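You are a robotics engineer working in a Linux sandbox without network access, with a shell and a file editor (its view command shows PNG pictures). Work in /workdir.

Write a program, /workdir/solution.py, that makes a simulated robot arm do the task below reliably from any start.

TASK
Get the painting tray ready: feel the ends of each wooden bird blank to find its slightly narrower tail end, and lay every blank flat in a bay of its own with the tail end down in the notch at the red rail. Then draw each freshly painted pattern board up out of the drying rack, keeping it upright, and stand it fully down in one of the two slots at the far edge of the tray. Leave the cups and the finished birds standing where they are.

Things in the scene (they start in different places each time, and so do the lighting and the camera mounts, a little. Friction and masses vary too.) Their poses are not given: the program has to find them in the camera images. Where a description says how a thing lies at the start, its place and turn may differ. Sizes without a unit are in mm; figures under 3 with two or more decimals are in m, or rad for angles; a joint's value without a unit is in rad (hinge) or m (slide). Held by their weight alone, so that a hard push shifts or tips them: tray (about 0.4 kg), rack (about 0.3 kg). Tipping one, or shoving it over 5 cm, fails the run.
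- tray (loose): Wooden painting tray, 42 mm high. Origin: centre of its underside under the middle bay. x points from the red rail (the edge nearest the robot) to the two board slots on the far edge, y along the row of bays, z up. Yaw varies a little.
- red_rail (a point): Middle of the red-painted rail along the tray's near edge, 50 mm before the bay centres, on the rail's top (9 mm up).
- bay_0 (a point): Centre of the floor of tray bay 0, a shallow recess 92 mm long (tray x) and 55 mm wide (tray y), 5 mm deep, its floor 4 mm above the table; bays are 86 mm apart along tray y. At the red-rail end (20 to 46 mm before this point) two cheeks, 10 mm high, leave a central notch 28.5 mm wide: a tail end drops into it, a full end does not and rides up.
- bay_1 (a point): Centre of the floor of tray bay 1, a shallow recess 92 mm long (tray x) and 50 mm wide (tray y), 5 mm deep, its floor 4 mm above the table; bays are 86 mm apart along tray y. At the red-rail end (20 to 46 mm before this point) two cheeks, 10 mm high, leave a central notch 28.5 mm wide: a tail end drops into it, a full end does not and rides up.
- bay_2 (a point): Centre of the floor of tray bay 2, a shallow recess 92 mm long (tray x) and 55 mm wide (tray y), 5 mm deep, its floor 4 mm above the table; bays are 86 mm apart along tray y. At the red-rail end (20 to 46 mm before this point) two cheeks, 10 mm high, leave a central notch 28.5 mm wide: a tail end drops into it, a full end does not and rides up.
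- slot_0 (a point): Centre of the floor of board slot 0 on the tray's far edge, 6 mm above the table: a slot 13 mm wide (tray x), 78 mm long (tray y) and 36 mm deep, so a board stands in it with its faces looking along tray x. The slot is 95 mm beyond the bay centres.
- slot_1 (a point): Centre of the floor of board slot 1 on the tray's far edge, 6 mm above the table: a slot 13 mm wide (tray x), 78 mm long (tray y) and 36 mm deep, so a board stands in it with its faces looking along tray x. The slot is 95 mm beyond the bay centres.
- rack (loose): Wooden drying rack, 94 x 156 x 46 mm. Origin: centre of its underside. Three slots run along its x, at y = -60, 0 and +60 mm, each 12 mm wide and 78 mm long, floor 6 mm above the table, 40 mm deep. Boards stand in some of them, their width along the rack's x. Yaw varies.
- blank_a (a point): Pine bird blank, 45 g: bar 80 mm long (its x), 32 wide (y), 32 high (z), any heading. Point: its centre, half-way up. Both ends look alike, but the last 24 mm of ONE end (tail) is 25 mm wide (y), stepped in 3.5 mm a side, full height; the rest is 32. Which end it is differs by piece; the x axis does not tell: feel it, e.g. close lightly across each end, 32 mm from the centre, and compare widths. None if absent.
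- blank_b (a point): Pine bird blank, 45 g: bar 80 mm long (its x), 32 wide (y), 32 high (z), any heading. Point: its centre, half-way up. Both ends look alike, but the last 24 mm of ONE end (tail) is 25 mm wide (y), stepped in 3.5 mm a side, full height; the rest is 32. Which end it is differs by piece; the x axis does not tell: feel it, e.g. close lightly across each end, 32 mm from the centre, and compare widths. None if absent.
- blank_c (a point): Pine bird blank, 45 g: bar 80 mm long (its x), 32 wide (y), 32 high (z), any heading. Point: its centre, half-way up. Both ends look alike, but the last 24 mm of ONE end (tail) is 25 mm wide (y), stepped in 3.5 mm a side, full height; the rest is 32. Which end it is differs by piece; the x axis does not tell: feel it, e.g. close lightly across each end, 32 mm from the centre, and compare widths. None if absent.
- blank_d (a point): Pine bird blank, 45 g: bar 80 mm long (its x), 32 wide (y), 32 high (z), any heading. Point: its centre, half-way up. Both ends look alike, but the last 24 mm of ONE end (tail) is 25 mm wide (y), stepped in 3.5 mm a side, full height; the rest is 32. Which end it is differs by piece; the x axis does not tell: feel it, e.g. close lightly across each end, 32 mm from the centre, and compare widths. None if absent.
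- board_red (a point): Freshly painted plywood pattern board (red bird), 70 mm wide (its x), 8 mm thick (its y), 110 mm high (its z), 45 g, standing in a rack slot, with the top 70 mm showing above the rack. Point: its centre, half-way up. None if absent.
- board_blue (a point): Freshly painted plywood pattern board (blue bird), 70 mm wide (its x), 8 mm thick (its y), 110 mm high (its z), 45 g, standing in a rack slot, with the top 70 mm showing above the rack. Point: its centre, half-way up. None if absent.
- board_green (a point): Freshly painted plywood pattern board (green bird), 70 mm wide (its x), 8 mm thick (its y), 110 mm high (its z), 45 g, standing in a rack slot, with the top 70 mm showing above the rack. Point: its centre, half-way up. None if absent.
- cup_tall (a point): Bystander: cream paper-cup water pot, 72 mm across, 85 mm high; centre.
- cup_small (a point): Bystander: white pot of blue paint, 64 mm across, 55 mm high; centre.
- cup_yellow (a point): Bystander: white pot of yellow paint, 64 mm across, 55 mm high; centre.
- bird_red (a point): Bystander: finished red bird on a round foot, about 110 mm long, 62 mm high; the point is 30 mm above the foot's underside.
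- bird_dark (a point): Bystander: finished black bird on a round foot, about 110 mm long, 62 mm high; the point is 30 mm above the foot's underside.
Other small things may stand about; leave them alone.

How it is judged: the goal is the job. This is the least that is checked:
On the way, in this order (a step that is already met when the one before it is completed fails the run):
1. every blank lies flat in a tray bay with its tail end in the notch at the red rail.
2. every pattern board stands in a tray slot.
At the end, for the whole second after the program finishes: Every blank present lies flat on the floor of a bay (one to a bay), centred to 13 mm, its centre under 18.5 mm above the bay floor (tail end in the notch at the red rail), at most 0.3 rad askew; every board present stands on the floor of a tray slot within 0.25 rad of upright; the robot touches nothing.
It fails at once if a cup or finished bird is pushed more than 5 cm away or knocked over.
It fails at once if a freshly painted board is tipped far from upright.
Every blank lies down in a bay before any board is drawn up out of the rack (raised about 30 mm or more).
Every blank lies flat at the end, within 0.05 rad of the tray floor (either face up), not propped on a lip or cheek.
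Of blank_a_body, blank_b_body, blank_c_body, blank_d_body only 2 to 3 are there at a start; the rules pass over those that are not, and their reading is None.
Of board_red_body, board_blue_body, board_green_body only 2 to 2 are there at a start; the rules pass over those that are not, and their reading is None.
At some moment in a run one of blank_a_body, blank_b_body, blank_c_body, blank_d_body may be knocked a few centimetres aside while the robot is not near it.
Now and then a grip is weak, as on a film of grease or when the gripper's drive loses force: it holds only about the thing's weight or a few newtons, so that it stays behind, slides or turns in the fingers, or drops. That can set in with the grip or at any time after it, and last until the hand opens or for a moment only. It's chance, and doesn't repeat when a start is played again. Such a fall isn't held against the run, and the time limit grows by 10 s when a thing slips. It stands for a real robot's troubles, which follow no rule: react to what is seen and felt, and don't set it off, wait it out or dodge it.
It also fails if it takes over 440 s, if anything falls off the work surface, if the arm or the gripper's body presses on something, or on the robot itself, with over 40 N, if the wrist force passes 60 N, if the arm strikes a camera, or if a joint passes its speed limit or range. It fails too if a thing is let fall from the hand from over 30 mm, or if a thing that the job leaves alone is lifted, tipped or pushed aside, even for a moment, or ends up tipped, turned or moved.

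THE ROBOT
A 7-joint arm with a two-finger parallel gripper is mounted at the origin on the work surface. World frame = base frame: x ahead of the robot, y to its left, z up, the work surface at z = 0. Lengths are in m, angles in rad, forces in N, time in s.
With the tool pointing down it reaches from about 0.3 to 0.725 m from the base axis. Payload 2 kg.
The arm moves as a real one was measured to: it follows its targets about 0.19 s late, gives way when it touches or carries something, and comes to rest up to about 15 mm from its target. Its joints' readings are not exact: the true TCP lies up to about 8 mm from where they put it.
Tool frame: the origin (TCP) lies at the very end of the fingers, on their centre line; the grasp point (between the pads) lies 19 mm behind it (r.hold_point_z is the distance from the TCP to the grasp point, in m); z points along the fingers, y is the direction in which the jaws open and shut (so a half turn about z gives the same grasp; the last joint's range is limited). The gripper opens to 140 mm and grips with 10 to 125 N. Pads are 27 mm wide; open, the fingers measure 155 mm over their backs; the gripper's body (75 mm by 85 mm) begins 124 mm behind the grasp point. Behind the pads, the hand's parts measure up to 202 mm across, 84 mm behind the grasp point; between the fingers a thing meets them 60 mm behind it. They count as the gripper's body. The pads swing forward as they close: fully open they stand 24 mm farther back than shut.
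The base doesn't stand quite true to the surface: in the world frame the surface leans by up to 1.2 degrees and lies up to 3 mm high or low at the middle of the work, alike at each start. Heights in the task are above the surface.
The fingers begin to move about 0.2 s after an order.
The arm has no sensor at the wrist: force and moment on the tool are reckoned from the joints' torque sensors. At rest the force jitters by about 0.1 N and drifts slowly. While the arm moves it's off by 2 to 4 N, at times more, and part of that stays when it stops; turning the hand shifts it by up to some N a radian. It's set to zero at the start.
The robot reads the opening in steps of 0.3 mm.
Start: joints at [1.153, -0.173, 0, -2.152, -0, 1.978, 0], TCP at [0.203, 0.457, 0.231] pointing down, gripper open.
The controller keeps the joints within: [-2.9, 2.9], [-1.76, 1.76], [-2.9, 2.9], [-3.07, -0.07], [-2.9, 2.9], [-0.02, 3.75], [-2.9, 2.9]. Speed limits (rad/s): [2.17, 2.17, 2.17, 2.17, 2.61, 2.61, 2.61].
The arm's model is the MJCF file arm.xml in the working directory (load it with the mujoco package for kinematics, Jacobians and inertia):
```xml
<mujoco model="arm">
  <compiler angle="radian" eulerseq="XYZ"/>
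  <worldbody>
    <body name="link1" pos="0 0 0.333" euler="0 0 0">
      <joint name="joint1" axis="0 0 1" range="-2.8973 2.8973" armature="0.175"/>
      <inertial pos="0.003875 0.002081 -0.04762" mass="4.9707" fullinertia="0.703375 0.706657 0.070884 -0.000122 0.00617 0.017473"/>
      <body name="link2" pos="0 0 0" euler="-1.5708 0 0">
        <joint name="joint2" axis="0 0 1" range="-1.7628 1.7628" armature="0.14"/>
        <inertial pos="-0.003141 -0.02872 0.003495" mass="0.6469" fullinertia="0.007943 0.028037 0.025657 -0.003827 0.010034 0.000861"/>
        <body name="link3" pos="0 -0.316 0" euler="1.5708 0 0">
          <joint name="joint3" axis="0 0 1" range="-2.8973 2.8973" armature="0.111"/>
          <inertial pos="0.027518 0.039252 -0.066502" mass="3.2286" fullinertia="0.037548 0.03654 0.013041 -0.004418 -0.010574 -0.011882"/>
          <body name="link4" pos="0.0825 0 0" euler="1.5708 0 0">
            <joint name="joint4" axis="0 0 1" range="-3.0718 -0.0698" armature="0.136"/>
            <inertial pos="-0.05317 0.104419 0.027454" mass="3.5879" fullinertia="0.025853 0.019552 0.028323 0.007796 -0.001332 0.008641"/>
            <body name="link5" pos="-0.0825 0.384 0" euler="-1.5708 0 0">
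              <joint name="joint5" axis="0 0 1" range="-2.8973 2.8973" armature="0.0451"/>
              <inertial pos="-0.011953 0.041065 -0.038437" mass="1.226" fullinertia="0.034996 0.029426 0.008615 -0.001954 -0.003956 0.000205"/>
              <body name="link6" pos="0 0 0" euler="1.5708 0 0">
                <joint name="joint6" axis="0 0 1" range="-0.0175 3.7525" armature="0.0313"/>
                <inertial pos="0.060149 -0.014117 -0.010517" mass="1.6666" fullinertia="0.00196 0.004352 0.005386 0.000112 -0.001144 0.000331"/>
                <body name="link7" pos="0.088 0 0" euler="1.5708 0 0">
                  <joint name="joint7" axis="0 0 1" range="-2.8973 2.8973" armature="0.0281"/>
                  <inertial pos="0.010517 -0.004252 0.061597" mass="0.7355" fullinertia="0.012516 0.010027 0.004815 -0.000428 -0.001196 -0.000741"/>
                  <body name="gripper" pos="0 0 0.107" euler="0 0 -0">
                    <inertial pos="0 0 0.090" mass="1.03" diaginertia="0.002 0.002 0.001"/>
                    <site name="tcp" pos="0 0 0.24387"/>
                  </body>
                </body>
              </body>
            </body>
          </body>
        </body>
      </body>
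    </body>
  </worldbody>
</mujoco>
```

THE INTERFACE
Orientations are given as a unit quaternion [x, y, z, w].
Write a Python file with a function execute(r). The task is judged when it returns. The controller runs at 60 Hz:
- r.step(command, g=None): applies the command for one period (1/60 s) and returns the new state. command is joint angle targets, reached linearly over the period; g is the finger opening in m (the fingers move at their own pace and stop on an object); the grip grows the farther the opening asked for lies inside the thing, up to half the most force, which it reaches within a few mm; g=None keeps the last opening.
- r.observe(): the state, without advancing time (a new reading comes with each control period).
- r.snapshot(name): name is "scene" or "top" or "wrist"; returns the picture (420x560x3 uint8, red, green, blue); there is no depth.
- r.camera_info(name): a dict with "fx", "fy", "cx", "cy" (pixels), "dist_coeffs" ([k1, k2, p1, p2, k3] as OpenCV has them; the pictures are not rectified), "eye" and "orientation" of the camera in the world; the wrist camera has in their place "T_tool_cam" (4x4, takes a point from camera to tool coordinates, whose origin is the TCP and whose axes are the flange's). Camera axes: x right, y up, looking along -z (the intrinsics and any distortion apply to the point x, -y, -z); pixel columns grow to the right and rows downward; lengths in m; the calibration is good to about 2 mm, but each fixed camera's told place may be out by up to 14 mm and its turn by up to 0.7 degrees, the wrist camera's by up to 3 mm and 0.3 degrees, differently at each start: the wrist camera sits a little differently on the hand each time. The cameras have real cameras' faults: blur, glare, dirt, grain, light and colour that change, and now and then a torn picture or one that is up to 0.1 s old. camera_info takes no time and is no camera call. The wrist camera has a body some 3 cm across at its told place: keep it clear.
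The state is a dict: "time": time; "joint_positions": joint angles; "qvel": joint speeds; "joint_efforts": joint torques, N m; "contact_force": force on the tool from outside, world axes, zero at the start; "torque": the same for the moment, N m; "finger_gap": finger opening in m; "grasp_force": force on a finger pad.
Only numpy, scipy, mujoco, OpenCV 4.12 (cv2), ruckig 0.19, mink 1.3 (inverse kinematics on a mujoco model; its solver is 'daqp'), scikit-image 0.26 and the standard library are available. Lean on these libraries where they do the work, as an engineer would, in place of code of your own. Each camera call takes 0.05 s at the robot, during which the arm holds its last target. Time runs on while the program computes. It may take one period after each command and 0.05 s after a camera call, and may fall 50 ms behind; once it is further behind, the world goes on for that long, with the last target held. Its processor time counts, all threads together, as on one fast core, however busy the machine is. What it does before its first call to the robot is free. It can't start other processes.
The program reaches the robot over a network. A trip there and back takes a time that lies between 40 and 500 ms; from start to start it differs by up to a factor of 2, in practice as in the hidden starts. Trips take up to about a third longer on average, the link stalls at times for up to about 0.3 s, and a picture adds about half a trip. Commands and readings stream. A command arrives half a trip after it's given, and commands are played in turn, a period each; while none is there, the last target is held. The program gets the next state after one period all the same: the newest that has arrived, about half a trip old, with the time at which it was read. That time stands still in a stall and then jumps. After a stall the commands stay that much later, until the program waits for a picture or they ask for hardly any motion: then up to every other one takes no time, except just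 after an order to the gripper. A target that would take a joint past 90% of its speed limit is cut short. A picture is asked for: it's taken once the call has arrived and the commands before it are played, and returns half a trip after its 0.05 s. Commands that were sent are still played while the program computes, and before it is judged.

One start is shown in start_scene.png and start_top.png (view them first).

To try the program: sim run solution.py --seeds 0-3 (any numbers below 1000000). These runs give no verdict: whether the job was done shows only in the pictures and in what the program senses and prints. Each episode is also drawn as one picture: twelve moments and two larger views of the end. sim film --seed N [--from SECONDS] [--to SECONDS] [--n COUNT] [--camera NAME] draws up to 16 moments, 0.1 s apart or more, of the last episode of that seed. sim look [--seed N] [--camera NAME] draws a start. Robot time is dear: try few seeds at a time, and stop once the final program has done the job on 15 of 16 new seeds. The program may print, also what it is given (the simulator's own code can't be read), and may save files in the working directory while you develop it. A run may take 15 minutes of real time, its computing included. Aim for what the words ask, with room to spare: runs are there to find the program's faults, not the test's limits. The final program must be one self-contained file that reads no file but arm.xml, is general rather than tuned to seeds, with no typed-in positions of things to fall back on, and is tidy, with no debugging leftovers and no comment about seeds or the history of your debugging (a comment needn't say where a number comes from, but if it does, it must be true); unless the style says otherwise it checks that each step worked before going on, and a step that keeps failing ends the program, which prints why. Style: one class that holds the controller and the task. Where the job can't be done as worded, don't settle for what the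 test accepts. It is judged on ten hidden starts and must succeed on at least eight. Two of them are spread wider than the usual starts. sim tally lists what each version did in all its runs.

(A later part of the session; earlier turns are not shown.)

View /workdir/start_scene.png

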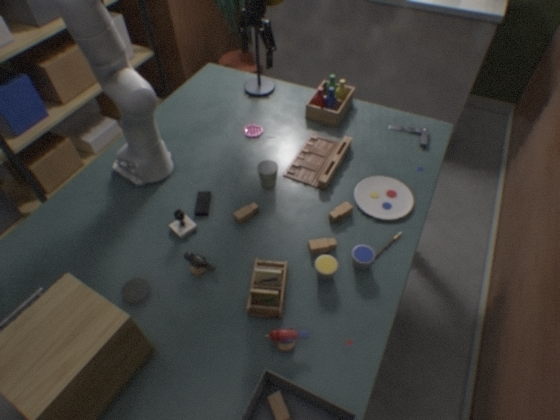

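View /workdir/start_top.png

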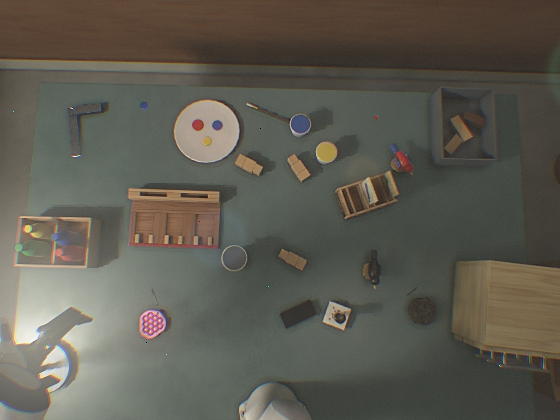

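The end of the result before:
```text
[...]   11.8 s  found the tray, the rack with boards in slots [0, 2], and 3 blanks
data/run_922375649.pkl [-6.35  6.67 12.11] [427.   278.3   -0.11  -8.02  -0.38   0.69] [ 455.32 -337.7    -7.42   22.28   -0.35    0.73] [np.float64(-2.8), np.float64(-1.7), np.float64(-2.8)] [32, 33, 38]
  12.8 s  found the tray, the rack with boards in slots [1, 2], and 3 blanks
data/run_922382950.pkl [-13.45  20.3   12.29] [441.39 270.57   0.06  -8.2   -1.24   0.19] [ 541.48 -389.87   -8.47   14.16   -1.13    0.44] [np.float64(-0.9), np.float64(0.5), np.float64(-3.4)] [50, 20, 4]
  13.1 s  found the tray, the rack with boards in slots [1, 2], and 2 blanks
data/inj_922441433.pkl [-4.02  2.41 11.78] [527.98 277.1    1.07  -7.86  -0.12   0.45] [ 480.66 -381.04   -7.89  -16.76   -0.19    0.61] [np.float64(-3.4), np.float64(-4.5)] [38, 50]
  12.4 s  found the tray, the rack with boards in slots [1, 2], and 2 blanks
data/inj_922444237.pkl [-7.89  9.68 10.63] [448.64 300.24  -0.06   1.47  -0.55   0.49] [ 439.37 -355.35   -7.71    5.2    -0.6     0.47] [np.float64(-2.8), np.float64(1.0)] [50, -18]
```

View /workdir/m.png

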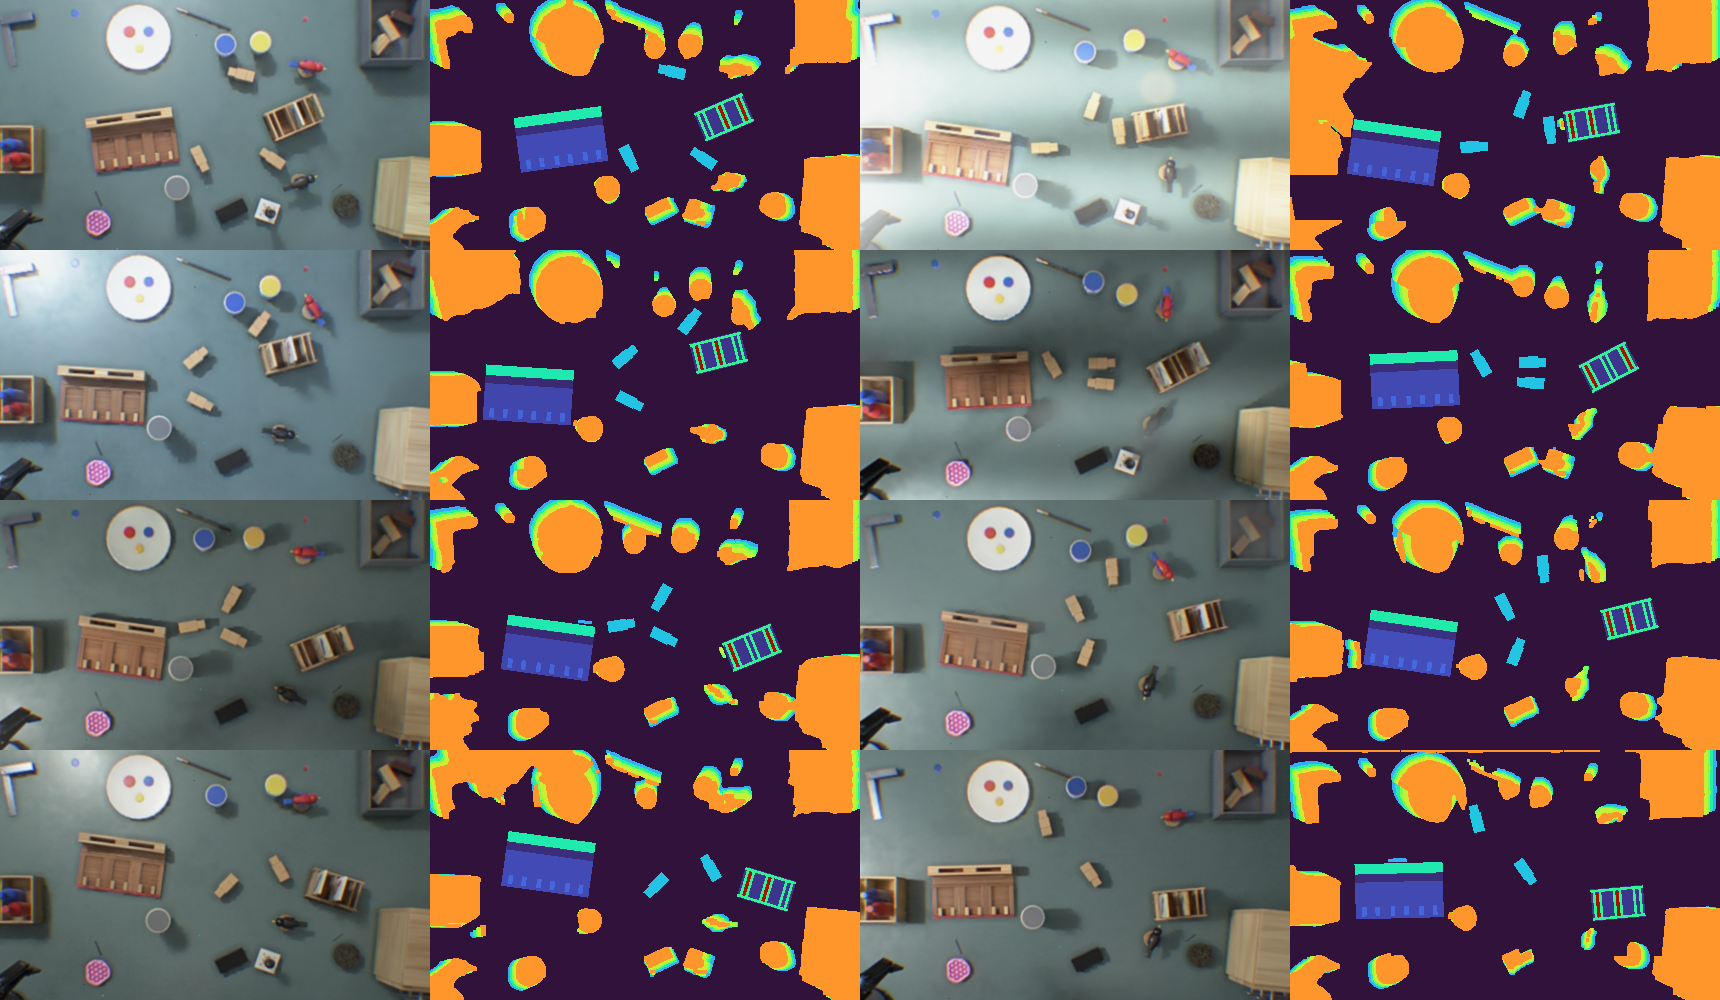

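```bash
cd /workdir && wc -l solution.py && sed -n 1,520p solution.py
```

```bash
cd /workdir && sed -n 520,900p solution.py
```

```bash
cd /workdir && sed -n 900,1400p solution.py; cat dev/off10.py; cat dev/rec.py; cat dev/ed.py; ls -la data
```

```text
1296 solution.py
"""Gets the painting tray ready: bird blanks into the bays, then pattern boards into the slots.

Poses are 4x4 matrices in the robot's frame, in metres; the shapes of things are written in mm.
The top camera gives rough places. The wrist camera, aligned to the fingertips it sees, gives
exact ones by fitting edge models. The fingers decide which end of a blank is the tail.
"""
from collections import deque
from types import SimpleNamespace

import cv2
import mink
import mujoco
import numpy as np
from ruckig import InputParameter, Ruckig, Trajectory
from scipy.ndimage import label
from scipy.spatial.transform import Rotation
from skimage.morphology import remove_small_objects

MM = 1e-3
DT = 1 / 60

# The arm's servo, as identified from its motion: springs and dampers in the joints and at the
# flange, dry friction, and a standing torque that partly follows the first joint's angle.
JOINT_STIFFNESS = np.array([40, 30, 50, 25, 35, 25, 10.0])
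JOINT_DAMPING = np.array([4, 6, 5, 5, 3, 2, 1.0])
FLANGE_STIFFNESS = np.repeat([400.0, 15.0], 3)
FLANGE_DAMPING = np.repeat([37.0, 2.0], 3)
FRICTION = np.array([0.70, 1.05, 0.60, 0.80, 0.84, 0.785, 0.335])
BIAS = np.array([0, 0, 0.08, -0.47, 0.10, -0.17, 0.015])
BIAS_PER_BASE_ANGLE = np.array([0.75, -0.12, 0.60, 0, 0.15, 0, 0])
# True joint angles less their readings, calibrated from wrist pictures of the tray and the rack.
JOINT_OFFSETS = np.array([0, 8.3, 0.5, -2.0, 9.6, -5.6, 3.7]) * 1e-3

# Limits on a move: speed (m/s) and acceleration (m/s^2).
FAST, CARRY, SLOW, CREEP = (0.35, 0.7), (0.18, 0.3), (0.08, 0.25), (0.03, 0.15)
TURN_RADIUS = 0.25      # a turn of 1 rad counts as a move of this length
REACH = (0.30, 0.77)
WRIST_RANGE = 2.72      # of the last joint, leaving a margin for small corrections
SURVEY_HEIGHT = 0.25
TRAVEL_HEIGHT = 0.15    # fingertips clear the standing boards
CONTACT_FORCE = 7.0

BAY_Y = (-86 * MM, 0.0, 86 * MM)
BAY_FLOOR = 4 * MM
SLOT_X, SLOT_Y = 95 * MM, (-60 * MM, 60 * MM)
SLOT_FLOOR, SLOT_TOP = 6 * MM, 42 * MM
RACK_Y = (-60 * MM, 0.0, 60 * MM)
RACK_TOP = 46 * MM
BLANK_LENGTH, BLANK_WIDTH, TAIL_WIDTH = 80 * MM, 32 * MM, 25 * MM
BOARD_THICKNESS, BOARD_HEIGHT = 8 * MM, 110 * MM

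FEEL_OFFSET = 34 * MM
ROLL = np.radians(64)           # a blank rolled this far falls onto its next face
WIDE_OPEN = 140 * MM
BLANK_OPENING = 45 * MM
LENGTHWISE_OPENING = 94 * MM
BOARD_OPENING = 34 * MM
BLANK_TIP_HEIGHT = 15 * MM      # fingertips above the underside of a held blank
BOARD_TIP_HEIGHT = 49 * MM      # and of a held board
SQUEEZE = 6 * MM                # how far inside a thing the opening is set for a firm grip
TOUCH = 1 * MM                  # and for a light one
PAD_STIFFNESS = 24e3            # N/m by which the fingers give
DEEP_GRIP_GAP = 6.8 * MM        # a firmly held board reads thinner than this once it has slid some 10 mm down
FIRM_FORCE, SLACK_FORCE = 55.0, 2.5
HEADROOM = 13 * MM              # under a load that is being carried
TRIES = 4

# The map of the table: corner, cell size, and number of cells along x and y.
MAP_CORNER, CELL, MAP_SIZE = np.array([0.15, -0.66]), 3 * MM, (250, 430)
# Heights at which bystanders are looked for, each with the height that a find is then given.
LAYERS = ((10 * MM, 28 * MM), (28 * MM, 44 * MM), (44 * MM, 56 * MM), (56 * MM, 68 * MM),
          (78 * MM, 88 * MM))
RED = np.array([1, 2 / 9, 2 / 9], np.float32)   # gives the red channel back from a view's features


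def pose(x=0.0, y=0.0, z=0.0, yaw=0.0):
    c, s = np.cos(yaw), np.sin(yaw)
    return np.array([[c, -s, 0, x], [s, c, 0, y], [0, 0, 1, z], [0, 0, 0, 1.0]])


def twist(d):
    """Pose from a shift and a rotation vector."""
    T = np.eye(4)
    T[:3, :3], T[:3, 3] = Rotation.from_rotvec(d[3:]).as_matrix(), d[:3]
    return T


def offset(A, B):
    """Shift and rotation vector of pose B as seen from pose A."""
    T = np.linalg.inv(A) @ B
    return np.r_[T[:3, 3], Rotation.from_matrix(T[:3, :3]).as_rotvec()]


def transform(T, points):
    return points @ T[:3, :3].T + T[:3, 3]


def heading(T):
    return np.arctan2(T[1, 0], T[0, 0])


def bearing(T):
    return np.arctan2(T[1, 3], T[0, 3])


def wrap(angle):
    return (angle + np.pi) % (2 * np.pi) - np.pi


def wrist_angle(T):
    """The last joint's angle when the hand points down at a pose with that pose's heading."""
    return wrap(bearing(T) - heading(T))


def distance(A, B):
    return np.linalg.norm(A[:2, 3] - B[:2, 3])


DOWN = np.diag([1.0, -1, -1, 1])    # a half turn about x
HALF_TURN = pose(yaw=np.pi)
ON_ITS_SIDE = twist([0, BLANK_WIDTH / 2, BLANK_WIDTH / 2, np.pi / 2, 0, 0])


def outline(x0, x1, y0, y1, z):
    corners = [(x0, y0, z), (x1, y0, z), (x1, y1, z), (x0, y1, z)]
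    return list(zip(corners, corners[1:] + corners[:1]))


def make_shape(edges, boxes, spacing, least=1, pale=False):
    """Points sampled along a thing's edges, and the boxes that make up its body.

    The edges of a pale shape run anticlockwise round faces that are brighter than what lies beside them.
    """
    points, along = [], []
    for a, b in np.array(edges, float):
        length = np.linalg.norm(b - a)
        n = max(least, round((length - 3) / spacing))
        direction = (b - a) / length
        points.append(a + np.outer(1.5 + (np.arange(n) + 0.5) / n * (length - 3), direction))
        along.append(np.tile(direction, (n, 1)))
    return SimpleNamespace(points=np.vstack(points) * MM, along=np.vstack(along), pale=pale,
                           boxes=np.reshape(boxes, (-1, 3, 2)) * MM)


def tray_shape():
    boxes = [(-54, 109.5, -131, 131, 0, 4), (-54, 54, -131, 131, 0, 9), (80.5, 109.5, -131, 131, 0, 42)]
    edges = outline(-54, -46, -131, 131, 9) + outline(80.5, 109.5, -131, 131, 42)
    edges += [((-46, y, 9), (54, y, 9)) for y in (-131, 131)]
    edges += [((-18, y, 9), (46, y, 9)) for y in (-115.5, -60.5, -25, 25, 60.5, 115.5)]
    for y in (-60, 60):
        edges += outline(88.5, 101.5, y - 38.3, y + 38.3, 42)
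    for y in (-86, 0, 86):
        for a, b in ((y - 26.25, y - 14.25), (y + 14.25, y + 26.25)):
            boxes.append((-46, -20, a, b, 0, 14))
            edges += outline(-46, -20, a, b, 14)[:3]
    return make_shape(edges, boxes, 4)


def rack_shape(boards=()):
    """The rack, with boards standing in the given slots."""
    boxes = [(-47, 47, -78, 78, 0, 6), (39, 45, -78, 78, 0, 46), (-45, -39, -78, 78, 0, 46)]
    edges = outline(39, 45, -78, 78, 46) + outline(-45, -39, -78, 78, 46)
    for slot, y in enumerate((-60, 0, 60)):
        for wall in (y - 12, y + 6):
            boxes.append((-39, 39, wall, wall + 6, 0, 46))
            edges += outline(-39, 39, wall, wall + 6, 46)[::2]
        if slot in boards:
            boxes.append((-35, 35, y - 4, y + 4, 6, 116))
            edges += outline(-35, 35, y - 4, y + 4, 116)
    return make_shape(edges, boxes, 4, pale=True)


def blank_shape():
    """Origin under the blank's centre, tail towards -x."""
    tail, body = (-40, -16, -12.5, 12.5, 0, 32), (-16, 40, -16, 16, 0, 32)
    edges = [((x, s * y, 0), (x, s * y, 32)) for x, y in ((-40, 12.5), (-16, 16), (40, 16)) for s in (-1, 1)]
    for z in (0, 32):
        rim = outline(*tail[:4], z)
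        edges += [rim[0], rim[2], rim[3]] + outline(*body[:4], z)[:3]
    return make_shape(edges, [tail, body], 2.5)


def board_shape():
    """Origin under the board's centre. Seen edge on, its short edges say most, so they count as much as the long."""
    edges = outline(-35, 35, -4, 4, 0) + outline(-35, 35, -4, 4, 110)
    edges += [((x, y, 0), (x, y, 110)) for x in (-35, 35) for y in (-4, 4)]
    return make_shape(edges, [(-35, 35, -4, 4, 0, 110)], 6, least=16)


def swing(gap):
    """How far the fingertips stand behind the TCP; they ride on 100 mm links."""
    shut = np.radians(-2.8)
    return 0.1 * (np.cos(shut) - np.cos(np.arcsin(np.sin(shut) + gap / 0.2)))


def hand_shape(gap):
    """In the tool frame: the edges of the fingertips, and boxes round all that the hand hides."""
    tip, half = -swing(gap) / MM, gap / 2 / MM
    edges, boxes = [], [(-12, 40, -45, 45, -240, -143)]
    for s in (-1, 1):
        inner, outer = s * half, s * (half + 7.2)
        edges += [((-11.3, inner, tip), (-11.3, outer, tip)), ((-11.3, inner, tip), (11.3, inner, tip)),
                  ((-11.3, outer, tip), (-12.8, outer, tip - 20)), ((11.3, inner, tip), (12.8, inner, tip - 20))]
        parts = [(15, half - 0.7, half + 10, 70, -2), (19, half - 0.7, half + 34, 90, 63)]
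        parts += [(20, np.interp(k, (-1, 5), (half, 6)) - 1, max(half + 34, 70), 105 + 15 * k, 85 + 15 * k)
                  for k in range(5)]
        boxes += [(-x, x, *sorted((s * y0, s * y1)), tip - far, tip - near) for x, y0, y1, far, near in parts]
    return make_shape(edges, boxes, 1.2)


def hand_profile(gap):
    """Steps of the hand's outline: height above the fingertips, half sizes along tool x and y."""
    return ((0.0, 13.5 * MM, gap / 2 + 7.5 * MM), (39 * MM, 14 * MM, gap / 2 + 14 * MM),
            (66 * MM, 19 * MM, gap / 2 + 15 * MM), (72 * MM, 19 * MM, gap / 2 + 33 * MM),
            (135 * MM, 38 * MM, max(67 * MM, gap / 2 + 20 * MM)))


TRAY, RACK, BLANK, BOARD = tray_shape(), rack_shape(), blank_shape(), board_shape()
SLOT_BLOCK = SimpleNamespace(boxes=TRAY.boxes[2:3])
FULL_RACKS = {boards: rack_shape(boards) for boards in ((0, 1), (0, 2), (1, 2))}


class TrayRobot:
    """The arm's controller, its perception, and the task."""

    def __init__(self, r):
        self.r = r
        self.model = mujoco.MjModel.from_xml_path("arm.xml")
        self.data = mujoco.MjData(self.model)
        self.ik = mink.Configuration(self.model)
        self.tcp_task = mink.FrameTask("tcp", "site", position_cost=1.0, orientation_cost=1.0)
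        self.elbow_task = mink.PostureTask(self.model, cost=np.eye(7)[2])
        self.elbow_task.set_target(JOINT_OFFSETS)
        self.cells = MAP_CORNER + CELL * np.dstack(np.indices(MAP_SIZE))

        self.cameras = {name: r.camera_info(name) for name in ("top", "wrist")}
        self.mount = np.array(self.cameras["wrist"]["T_tool_cam"]) @ DOWN
        self.top_correction = np.eye(4)
        self.state = r.observe()
        self.history = deque([self.state], maxlen=10)
        self.delays = deque([0.55], maxlen=7)
        self.q = np.array(self.state["joint_positions"])
        self.q[2] = 0.0
        self.opening = self.state["finger_gap"]
        self.direction, self.trim, self.torque = np.zeros((3, 7))

        self.heights = []           # points seen to lie on the table
        self.plane = np.zeros(3)    # table height = plane . (1, x, y)
        self.tray = self.rack = None
        self.loose = []             # poses of the blanks that are not yet in a bay
        self.filled_bays = set()
        self.blank_count = 2        # how many blanks there are known to be
        self.racked = set()         # rack slots with a board in them
        self.filled_slots = set()
        self.sightings = []         # what the survey's pictures show of bystanders
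        self.bystanders = np.zeros(MAP_SIZE, np.float32)
        self.held = None            # shape, pose in the tool frame, and width between the fingers

    def say(self, text):
        print(f"{self.state['time']:6.1f} s  {text}")

    # ------------------------------------------------------------------ arm

    def tool_pose(self, q=None):
        """Pose of the TCP for the given joint angles, by default the measured ones."""
        self.data.qpos[:] = JOINT_OFFSETS + (self.state["joint_positions"] if q is None else q)
        mujoco.mj_kinematics(self.model, self.data)
        T = np.eye(4)
        T[:3, :3], T[:3, 3] = self.data.site_xmat[0].reshape(3, 3), self.data.site_xpos[0]
        return T

    def solve(self, T, q):
        """Joint angles near q for a pose, with the elbow kept upright."""
        self.tcp_task.set_target(mink.SE3.from_matrix(T))
        self.ik.update(q + JOINT_OFFSETS)
        for _ in range(20):
            step = mink.solve_ik(self.ik, [self.tcp_task, self.elbow_task], 1.0, "daqp", damping=1e-8, limits=[])
            self.ik.integrate_inplace(step, 1.0)
            if np.abs(step).max() < 2e-4:
                low, high = self.model.jnt_range.T
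                if np.all((self.ik.q > low + 0.02) & (self.ik.q < high - 0.02)):
                    return self.ik.q - JOINT_OFFSETS
                break
        raise RuntimeError(f"the arm cannot reach {np.round(T[:3, 3], 3)}")

    def servo_model(self):
        """Stiffness, damping and inertia in joint space, at the reference angles."""
        self.data.qpos[:] = self.q
        mujoco.mj_fwdPosition(self.model, self.data)
        J = np.zeros((6, 7))
        mujoco.mj_jacBody(self.model, self.data, J[:3], J[3:], self.model.body("gripper").id)
        inertia = np.zeros((7, 7))
        for row, unit in zip(inertia, np.eye(7)):
            mujoco.mj_mulM(self.model, self.data, row, unit)
        return (np.diag(JOINT_STIFFNESS) + (J.T * FLANGE_STIFFNESS) @ J,
                np.diag(JOINT_DAMPING) + (J.T * FLANGE_DAMPING) @ J, inertia)

    def tick(self, velocity=np.zeros(7), acceleration=np.zeros(7)):
        """One period. The target leads the reference by what friction, damping and inertia will take."""
        stiffness, damping, inertia = self.servo_model()
        wanted = FRICTION * self.direction + BIAS + BIAS_PER_BASE_ANGLE * self.q[0] + self.trim
        self.torque += 0.3 * (wanted - self.torque)
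        lead = np.linalg.solve(stiffness, self.torque + damping @ velocity + inertia @ acceleration)
        low, high = self.model.jnt_range.T
        self.state = self.r.step(np.clip(self.q + lead, low + 0.01, high - 0.01), self.opening)
        self.history.append(self.state)

    def rest(self, extra=0.0):
        """Waits until what was sent has been played and arm and fingers stand still."""
        earliest = self.state["time"] + np.median(self.delays) + extra
        while self.state["time"] < earliest + 1.5:
            self.tick()
            old, new = self.history[0], self.state
            if (new["time"] >= earliest and new["time"] - old["time"] > 0.1
                    and np.abs(new["joint_positions"] - old["joint_positions"]).max() < 3e-4
                    and abs(new["finger_gap"] - old["finger_gap"]) < 0.4 * MM):
                return

    def path(self, goal, limits):
        """Joint angles, one row a period, for a straight move to a pose."""
        start = self.tool_pose(self.q)
        turn = bearing(goal) - wrist_angle(goal) - bearing(start) + wrist_angle(start)
        tilt = offset(pose(yaw=turn) @ start, goal)[3:]
        shift = goal[:3, 3] - start[:3, 3]
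        length = max(np.linalg.norm(shift), TURN_RADIUS * abs(turn), 0.4 * np.linalg.norm(tilt), 0.1 * MM)

        request, trajectory = InputParameter(1), Trajectory(1)
        request.current_position, request.target_position = [0.0], [length]
        request.max_velocity, request.max_acceleration, request.max_jerk = [limits[0]], [limits[1]], [4 * limits[1]]
        Ruckig(1).calculate(request, trajectory)
        rows = [self.q]
        for t in np.arange(DT, trajectory.duration + DT, DT):
            u = trajectory.at_time(min(t, trajectory.duration))[0][0] / length
            T = pose(yaw=u * turn) @ start @ twist(np.r_[0, 0, 0, u * tilt])
            T[:3, 3] = start[:3, 3] + u * shift
            guess = 2 * rows[-1] - rows[-2] if len(rows) > 1 else rows[-1]
            rows.append(self.solve(T, guess))
        return np.array(rows + rows[-1:])

    def move(self, goal, limits=FAST, guarded=False):
        """Straight move. Stops and returns False if the load slips or, when guarded, on a push from below."""
        rows = self.path(goal, limits)
        unloaded = self.state["contact_force"][2]
        carrying = self.grip_is_sound()
        for before, q, after in zip(rows, rows[1:], rows[2:]):
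            self.q = q
            self.direction = np.clip(self.direction + (q - before) / 2e-4, -1, 1)
            self.tick((after - before) / (2 * DT), (after - 2 * q + before) / DT ** 2)
            push = np.mean([s["contact_force"][2] for s in list(self.history)[-4:]]) - unloaded
            if guarded and push > CONTACT_FORCE:
                self.relax()
                return False
            if carrying and not self.grip_is_sound():
                self.rest()
                return False
        return True

    def relax(self):
        """Takes the measured angles as the reference, so that the arm stops pressing."""
        start, goal = self.q, np.array(self.state["joint_positions"])
        self.direction = np.zeros(7)
        for u in np.linspace(0, 1, 10):
            self.q = start + u * (goal - start)
            self.tick()
        self.rest()

    def settle(self, tolerance):
        """Comes to rest, nudging the joints that friction has left off their reference."""
        self.rest()
        for _ in range(3):
            miss = offset(self.tool_pose(self.q), self.tool_pose())
            if max(np.linalg.norm(miss[:3]), 0.06 * np.linalg.norm(miss[3:])) < tolerance:
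                break
            error = self.q - self.state["joint_positions"]
            direction = np.sign(error) * (np.abs(error) > 4e-4)
            short = direction * self.direction > 0.5
            self.trim = np.clip(self.trim + 0.8 * short * (self.servo_model()[0] @ error), -0.4, 0.4)
            self.direction = direction
            self.rest(0.3)
        self.direction = np.zeros(7)

    def fingers(self, opening):
        """Sets the opening and returns the width of what the fingers come to rest on."""
        self.opening = opening
        self.rest(0.35)
        return self.state["finger_gap"] + self.state["grasp_force"] / PAD_STIFFNESS

    def holding(self):
        return self.held is not None and self.state["finger_gap"] > self.held.width - SQUEEZE + 1.2 * MM

    def grip_is_sound(self):
        """Whether the fingers feel their load as they should. The nearer its tips a pad is loaded, the more it gives."""
        if not self.holding() or self.held.shape is BLANK:
            return self.holding()
        force = self.state["grasp_force"]
        return force > SLACK_FORCE and (force < FIRM_FORCE or self.state["finger_gap"] > DEEP_GRIP_GAP)

    # ------------------------------------------------------------------ pictures

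    def look(self, name="wrist"):
        """An undistorted picture with the camera's pose. The arm must be at rest."""
        asked = self.state["time"]
        picture = self.r.snapshot(name)
        self.tick()
        self.delays.append(min(self.state["time"] - asked, 0.9))
        return self.make_view(name, picture)

    def make_view(self, name, picture):
        info = self.cameras[name]
        K = np.array([[info["fx"], 0, info["cx"]], [0, info["fy"], info["cy"]], [0, 0, 1]])
        maps = cv2.initUndistortRectifyMap(K, np.array(info["dist_coeffs"]), None, K, picture.shape[1::-1], cv2.CV_32FC1)
        rgb = cv2.remap(picture, *maps, cv2.INTER_CUBIC, borderMode=cv2.BORDER_REPLICATE).astype(np.float32)
        rgb = cv2.GaussianBlur(rgb, (0, 0), 0.7)
        red, green, blue = np.moveaxis(rgb / (np.median(rgb[::4, ::4]) + 40), 2, 0)
        view = SimpleNamespace(rgb=rgb, K=K, tool=None, hand=None, orientations=None,
                               features=np.dstack([(red + green + blue) / 3, 1.5 * (red - blue), 1.5 * (red - green)]))
        if name == "wrist":
            view.tool, view.hand = self.tool_pose(), hand_shape(self.state["finger_gap"])
            view.T = view.tool @ self.mount
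        else:
            told = twist(np.r_[info["eye"], Rotation.from_quat(info["orientation"]).as_rotvec()])
            view.T = self.top_correction @ told @ DOWN
        return view

    @staticmethod
    def project(view, T, points):
        p = transform(np.linalg.inv(view.T) @ T, points)
        return p[:, :2] / p[:, 2:] * np.diag(view.K)[:2] + view.K[:2, 2]

    def visible(self, view, shape, T, others):
        """Indices of a shape's edge points that are in the picture and not hidden."""
        pixels = self.project(view, T, shape.points)
        seen = np.all((pixels > 8) & (pixels < np.array(view.rgb.shape[1::-1]) - 9), axis=1)
        blockers = [(shape, T), *others] + ([(view.hand, view.tool)] if view.hand else [])
        for blocker, B in [] if shape is view.hand else blockers:
            inverse = np.linalg.inv(B)
            p = transform(inverse @ T, shape.points)[:, None]
            ray = transform(inverse, view.T[:3, 3]) - p + 1e-12
            a, b = (blocker.boxes[..., 0] + 2e-5 - p) / ray, (blocker.boxes[..., 1] - 2e-5 - p) / ray
            enter, leave = np.minimum(a, b).max(2), np.maximum(a, b).min(2)
            seen &= ~np.any((leave > np.maximum(enter, 0)) & (enter < 1), axis=1)
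        return np.flatnonzero(seen)

    def edge_pixels(self, view, shape, T, index):
        """Where edge points fall in the picture, with the edge's tangent and left-hand normal there."""
        pixels = self.project(view, T, shape.points[index])
        tangent = self.project(view, T, shape.points[index] + MM * shape.along[index]) - pixels
        tangent /= np.linalg.norm(tangent, axis=1, keepdims=True) + 1e-9
        return pixels, tangent, tangent[:, ::-1] * [1, -1]

    def search(self, view, shape, guess, span, turn, others=(), axes=(0, 1)):
        """Slides and turns a shape in the plane of two of its axes to where the picture's edges run along its own."""
        if view.orientations is None:
            gx, gy = (cv2.Sobel(view.features, -1, *order, scale=1 / 8) for order in ((1, 0), (0, 1)))
            xx, yy, xy = (gx * gx).sum(2), (gy * gy).sum(2), (gx * gy).sum(2)
            rise = np.dstack([gx @ RED, gy @ RED])
            unsigned = np.dstack([xx - yy, 2 * xy]) / (xx + yy + 0.0025)[..., None]
            signed = rise / np.sqrt(np.sum(rise ** 2, axis=2, keepdims=True) + 0.0025)
            view.orientations = [cv2.GaussianBlur(field, (0, 0), 1) for field in (unsigned, signed)]
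        step = min(2 * MM, 1.8 * np.linalg.norm(guess[:3, 3] - view.T[:3, 3]) / view.K[0, 0])
        steps = step * np.arange(-round(span / step), round(span / step) + 1)
        shifts = np.dstack(np.meshgrid(steps, steps)).reshape(-1, 2)
        slides, pivot = np.eye(6)[list(axes)], np.eye(6)[6 - sum(axes)]
        turns = int(np.ceil(turn * np.hypot(*shape.points[:, axes].T).max() / (1.3 * step)))
        index = self.visible(view, shape, guess, others)
        index = index[::max(1, len(index) // 120)]
        best = SimpleNamespace(T=guess, score=0.0)
        for angle in np.linspace(-turn, turn, 2 * turns + 1) if len(index) > 12 else ():
            T = guess @ twist(angle * pivot)
            pixels, _, normal = self.edge_pixels(view, shape, T, index)
            slope = np.stack([self.project(view, T @ twist(e), shape.points[index]) - pixels for e in MM * slides], 1)
            at = (pixels[:, None] + shifts @ slope / MM).astype(np.float32)
            nx, ny = normal.T
            wanted = normal if shape.pale else np.c_[nx ** 2 - ny ** 2, 2 * nx * ny]
            found = cv2.remap(view.orientations[shape.pale], at, None, cv2.INTER_LINEAR)
            scores = np.einsum("psk,pk->s", found, wanted) / len(index)
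            if scores.max() > best.score:
                best = SimpleNamespace(T=T @ twist(shifts[scores.argmax()] @ slides), score=scores.max())
        return best

    def fit(self, view, shape, guess, sigma, others=(), reaches=(4, 3, 2, 1.5, 1.5)):
        """Refines a pose against the picture's edges; sigma says how far each freedom may stray.

        The result's support is the share of the visible edge points that lie on an edge.
        """
        d, prior = np.zeros(6), (np.array(sigma) + 1e-7) ** -2.0
        for reach in reaches:
            T = guess @ twist(d)
            index = self.visible(view, shape, T, others)
            if len(index) < 12:
                return SimpleNamespace(T=guess, support=0.0)
            pixels, tangent, normal = self.edge_pixels(view, shape, T, index)
            gaps, strength = self.nearest_edges(view, pixels, tangent, normal, reach, shape.pale)
            J = np.stack([np.sum((self.project(view, guess @ twist(d + e), shape.points[index]) - pixels) * normal, 1)
                          for e in 1e-5 * np.eye(6)], 1) / 1e-5
            step = np.zeros(6)
            for scale in (1.0, 0.35, 0.35, 0.35, 0.35):
                weighted = J.T * strength / (1 + ((gaps - J @ step) / (scale * reach)) ** 2)
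                step = np.linalg.solve(weighted @ J + np.diag(prior), weighted @ gaps - prior * d)
            d += step
        return SimpleNamespace(T=guess @ twist(d), support=np.mean(strength * (np.abs(gaps - J @ step) < 0.9)))

    @staticmethod
    def nearest_edges(view, pixels, tangent, normal, reach, rising=False):
        """Distance along each normal to the best edge nearby, and that edge's strength from 0 to 1."""
        s = np.arange(-reach - 1, reach + 1.01, 0.25)
        across = pixels[:, None] + s[:, None] * normal[:, None]
        profile = np.mean([cv2.remap(view.features, (across + a * tangent[:, None]).astype(np.float32), None,
                                     cv2.INTER_CUBIC) for a in (-1.5, 0, 1.5)], axis=0)
        change = profile[:, 4:] - profile[:, :-4]
        slope = change @ RED if rising else np.linalg.norm(change, axis=2)
        left, middle, right, s = slope[:, :-2], slope[:, 1:-1], slope[:, 2:], s[3:-3]
        peaks = middle * ((middle >= left) & (middle > right))
        pick = np.arange(len(pixels)), np.argmax(peaks * np.exp(-0.5 * (s / reach) ** 2), axis=1)
        bend = np.minimum((left - 2 * middle + right)[pick], -1e-9)
        return s[pick[1]] + np.clip((left - right)[pick] / (8 * bend), -0.25, 0.25), np.clip((peaks[pick] - 0.02) / 0.06, 0, 1)

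    def silhouette(self, view, things, margin):
        """Mask of the pixels that the given shapes cover."""
        mask = np.zeros(view.rgb.shape[:2], np.uint8)
```

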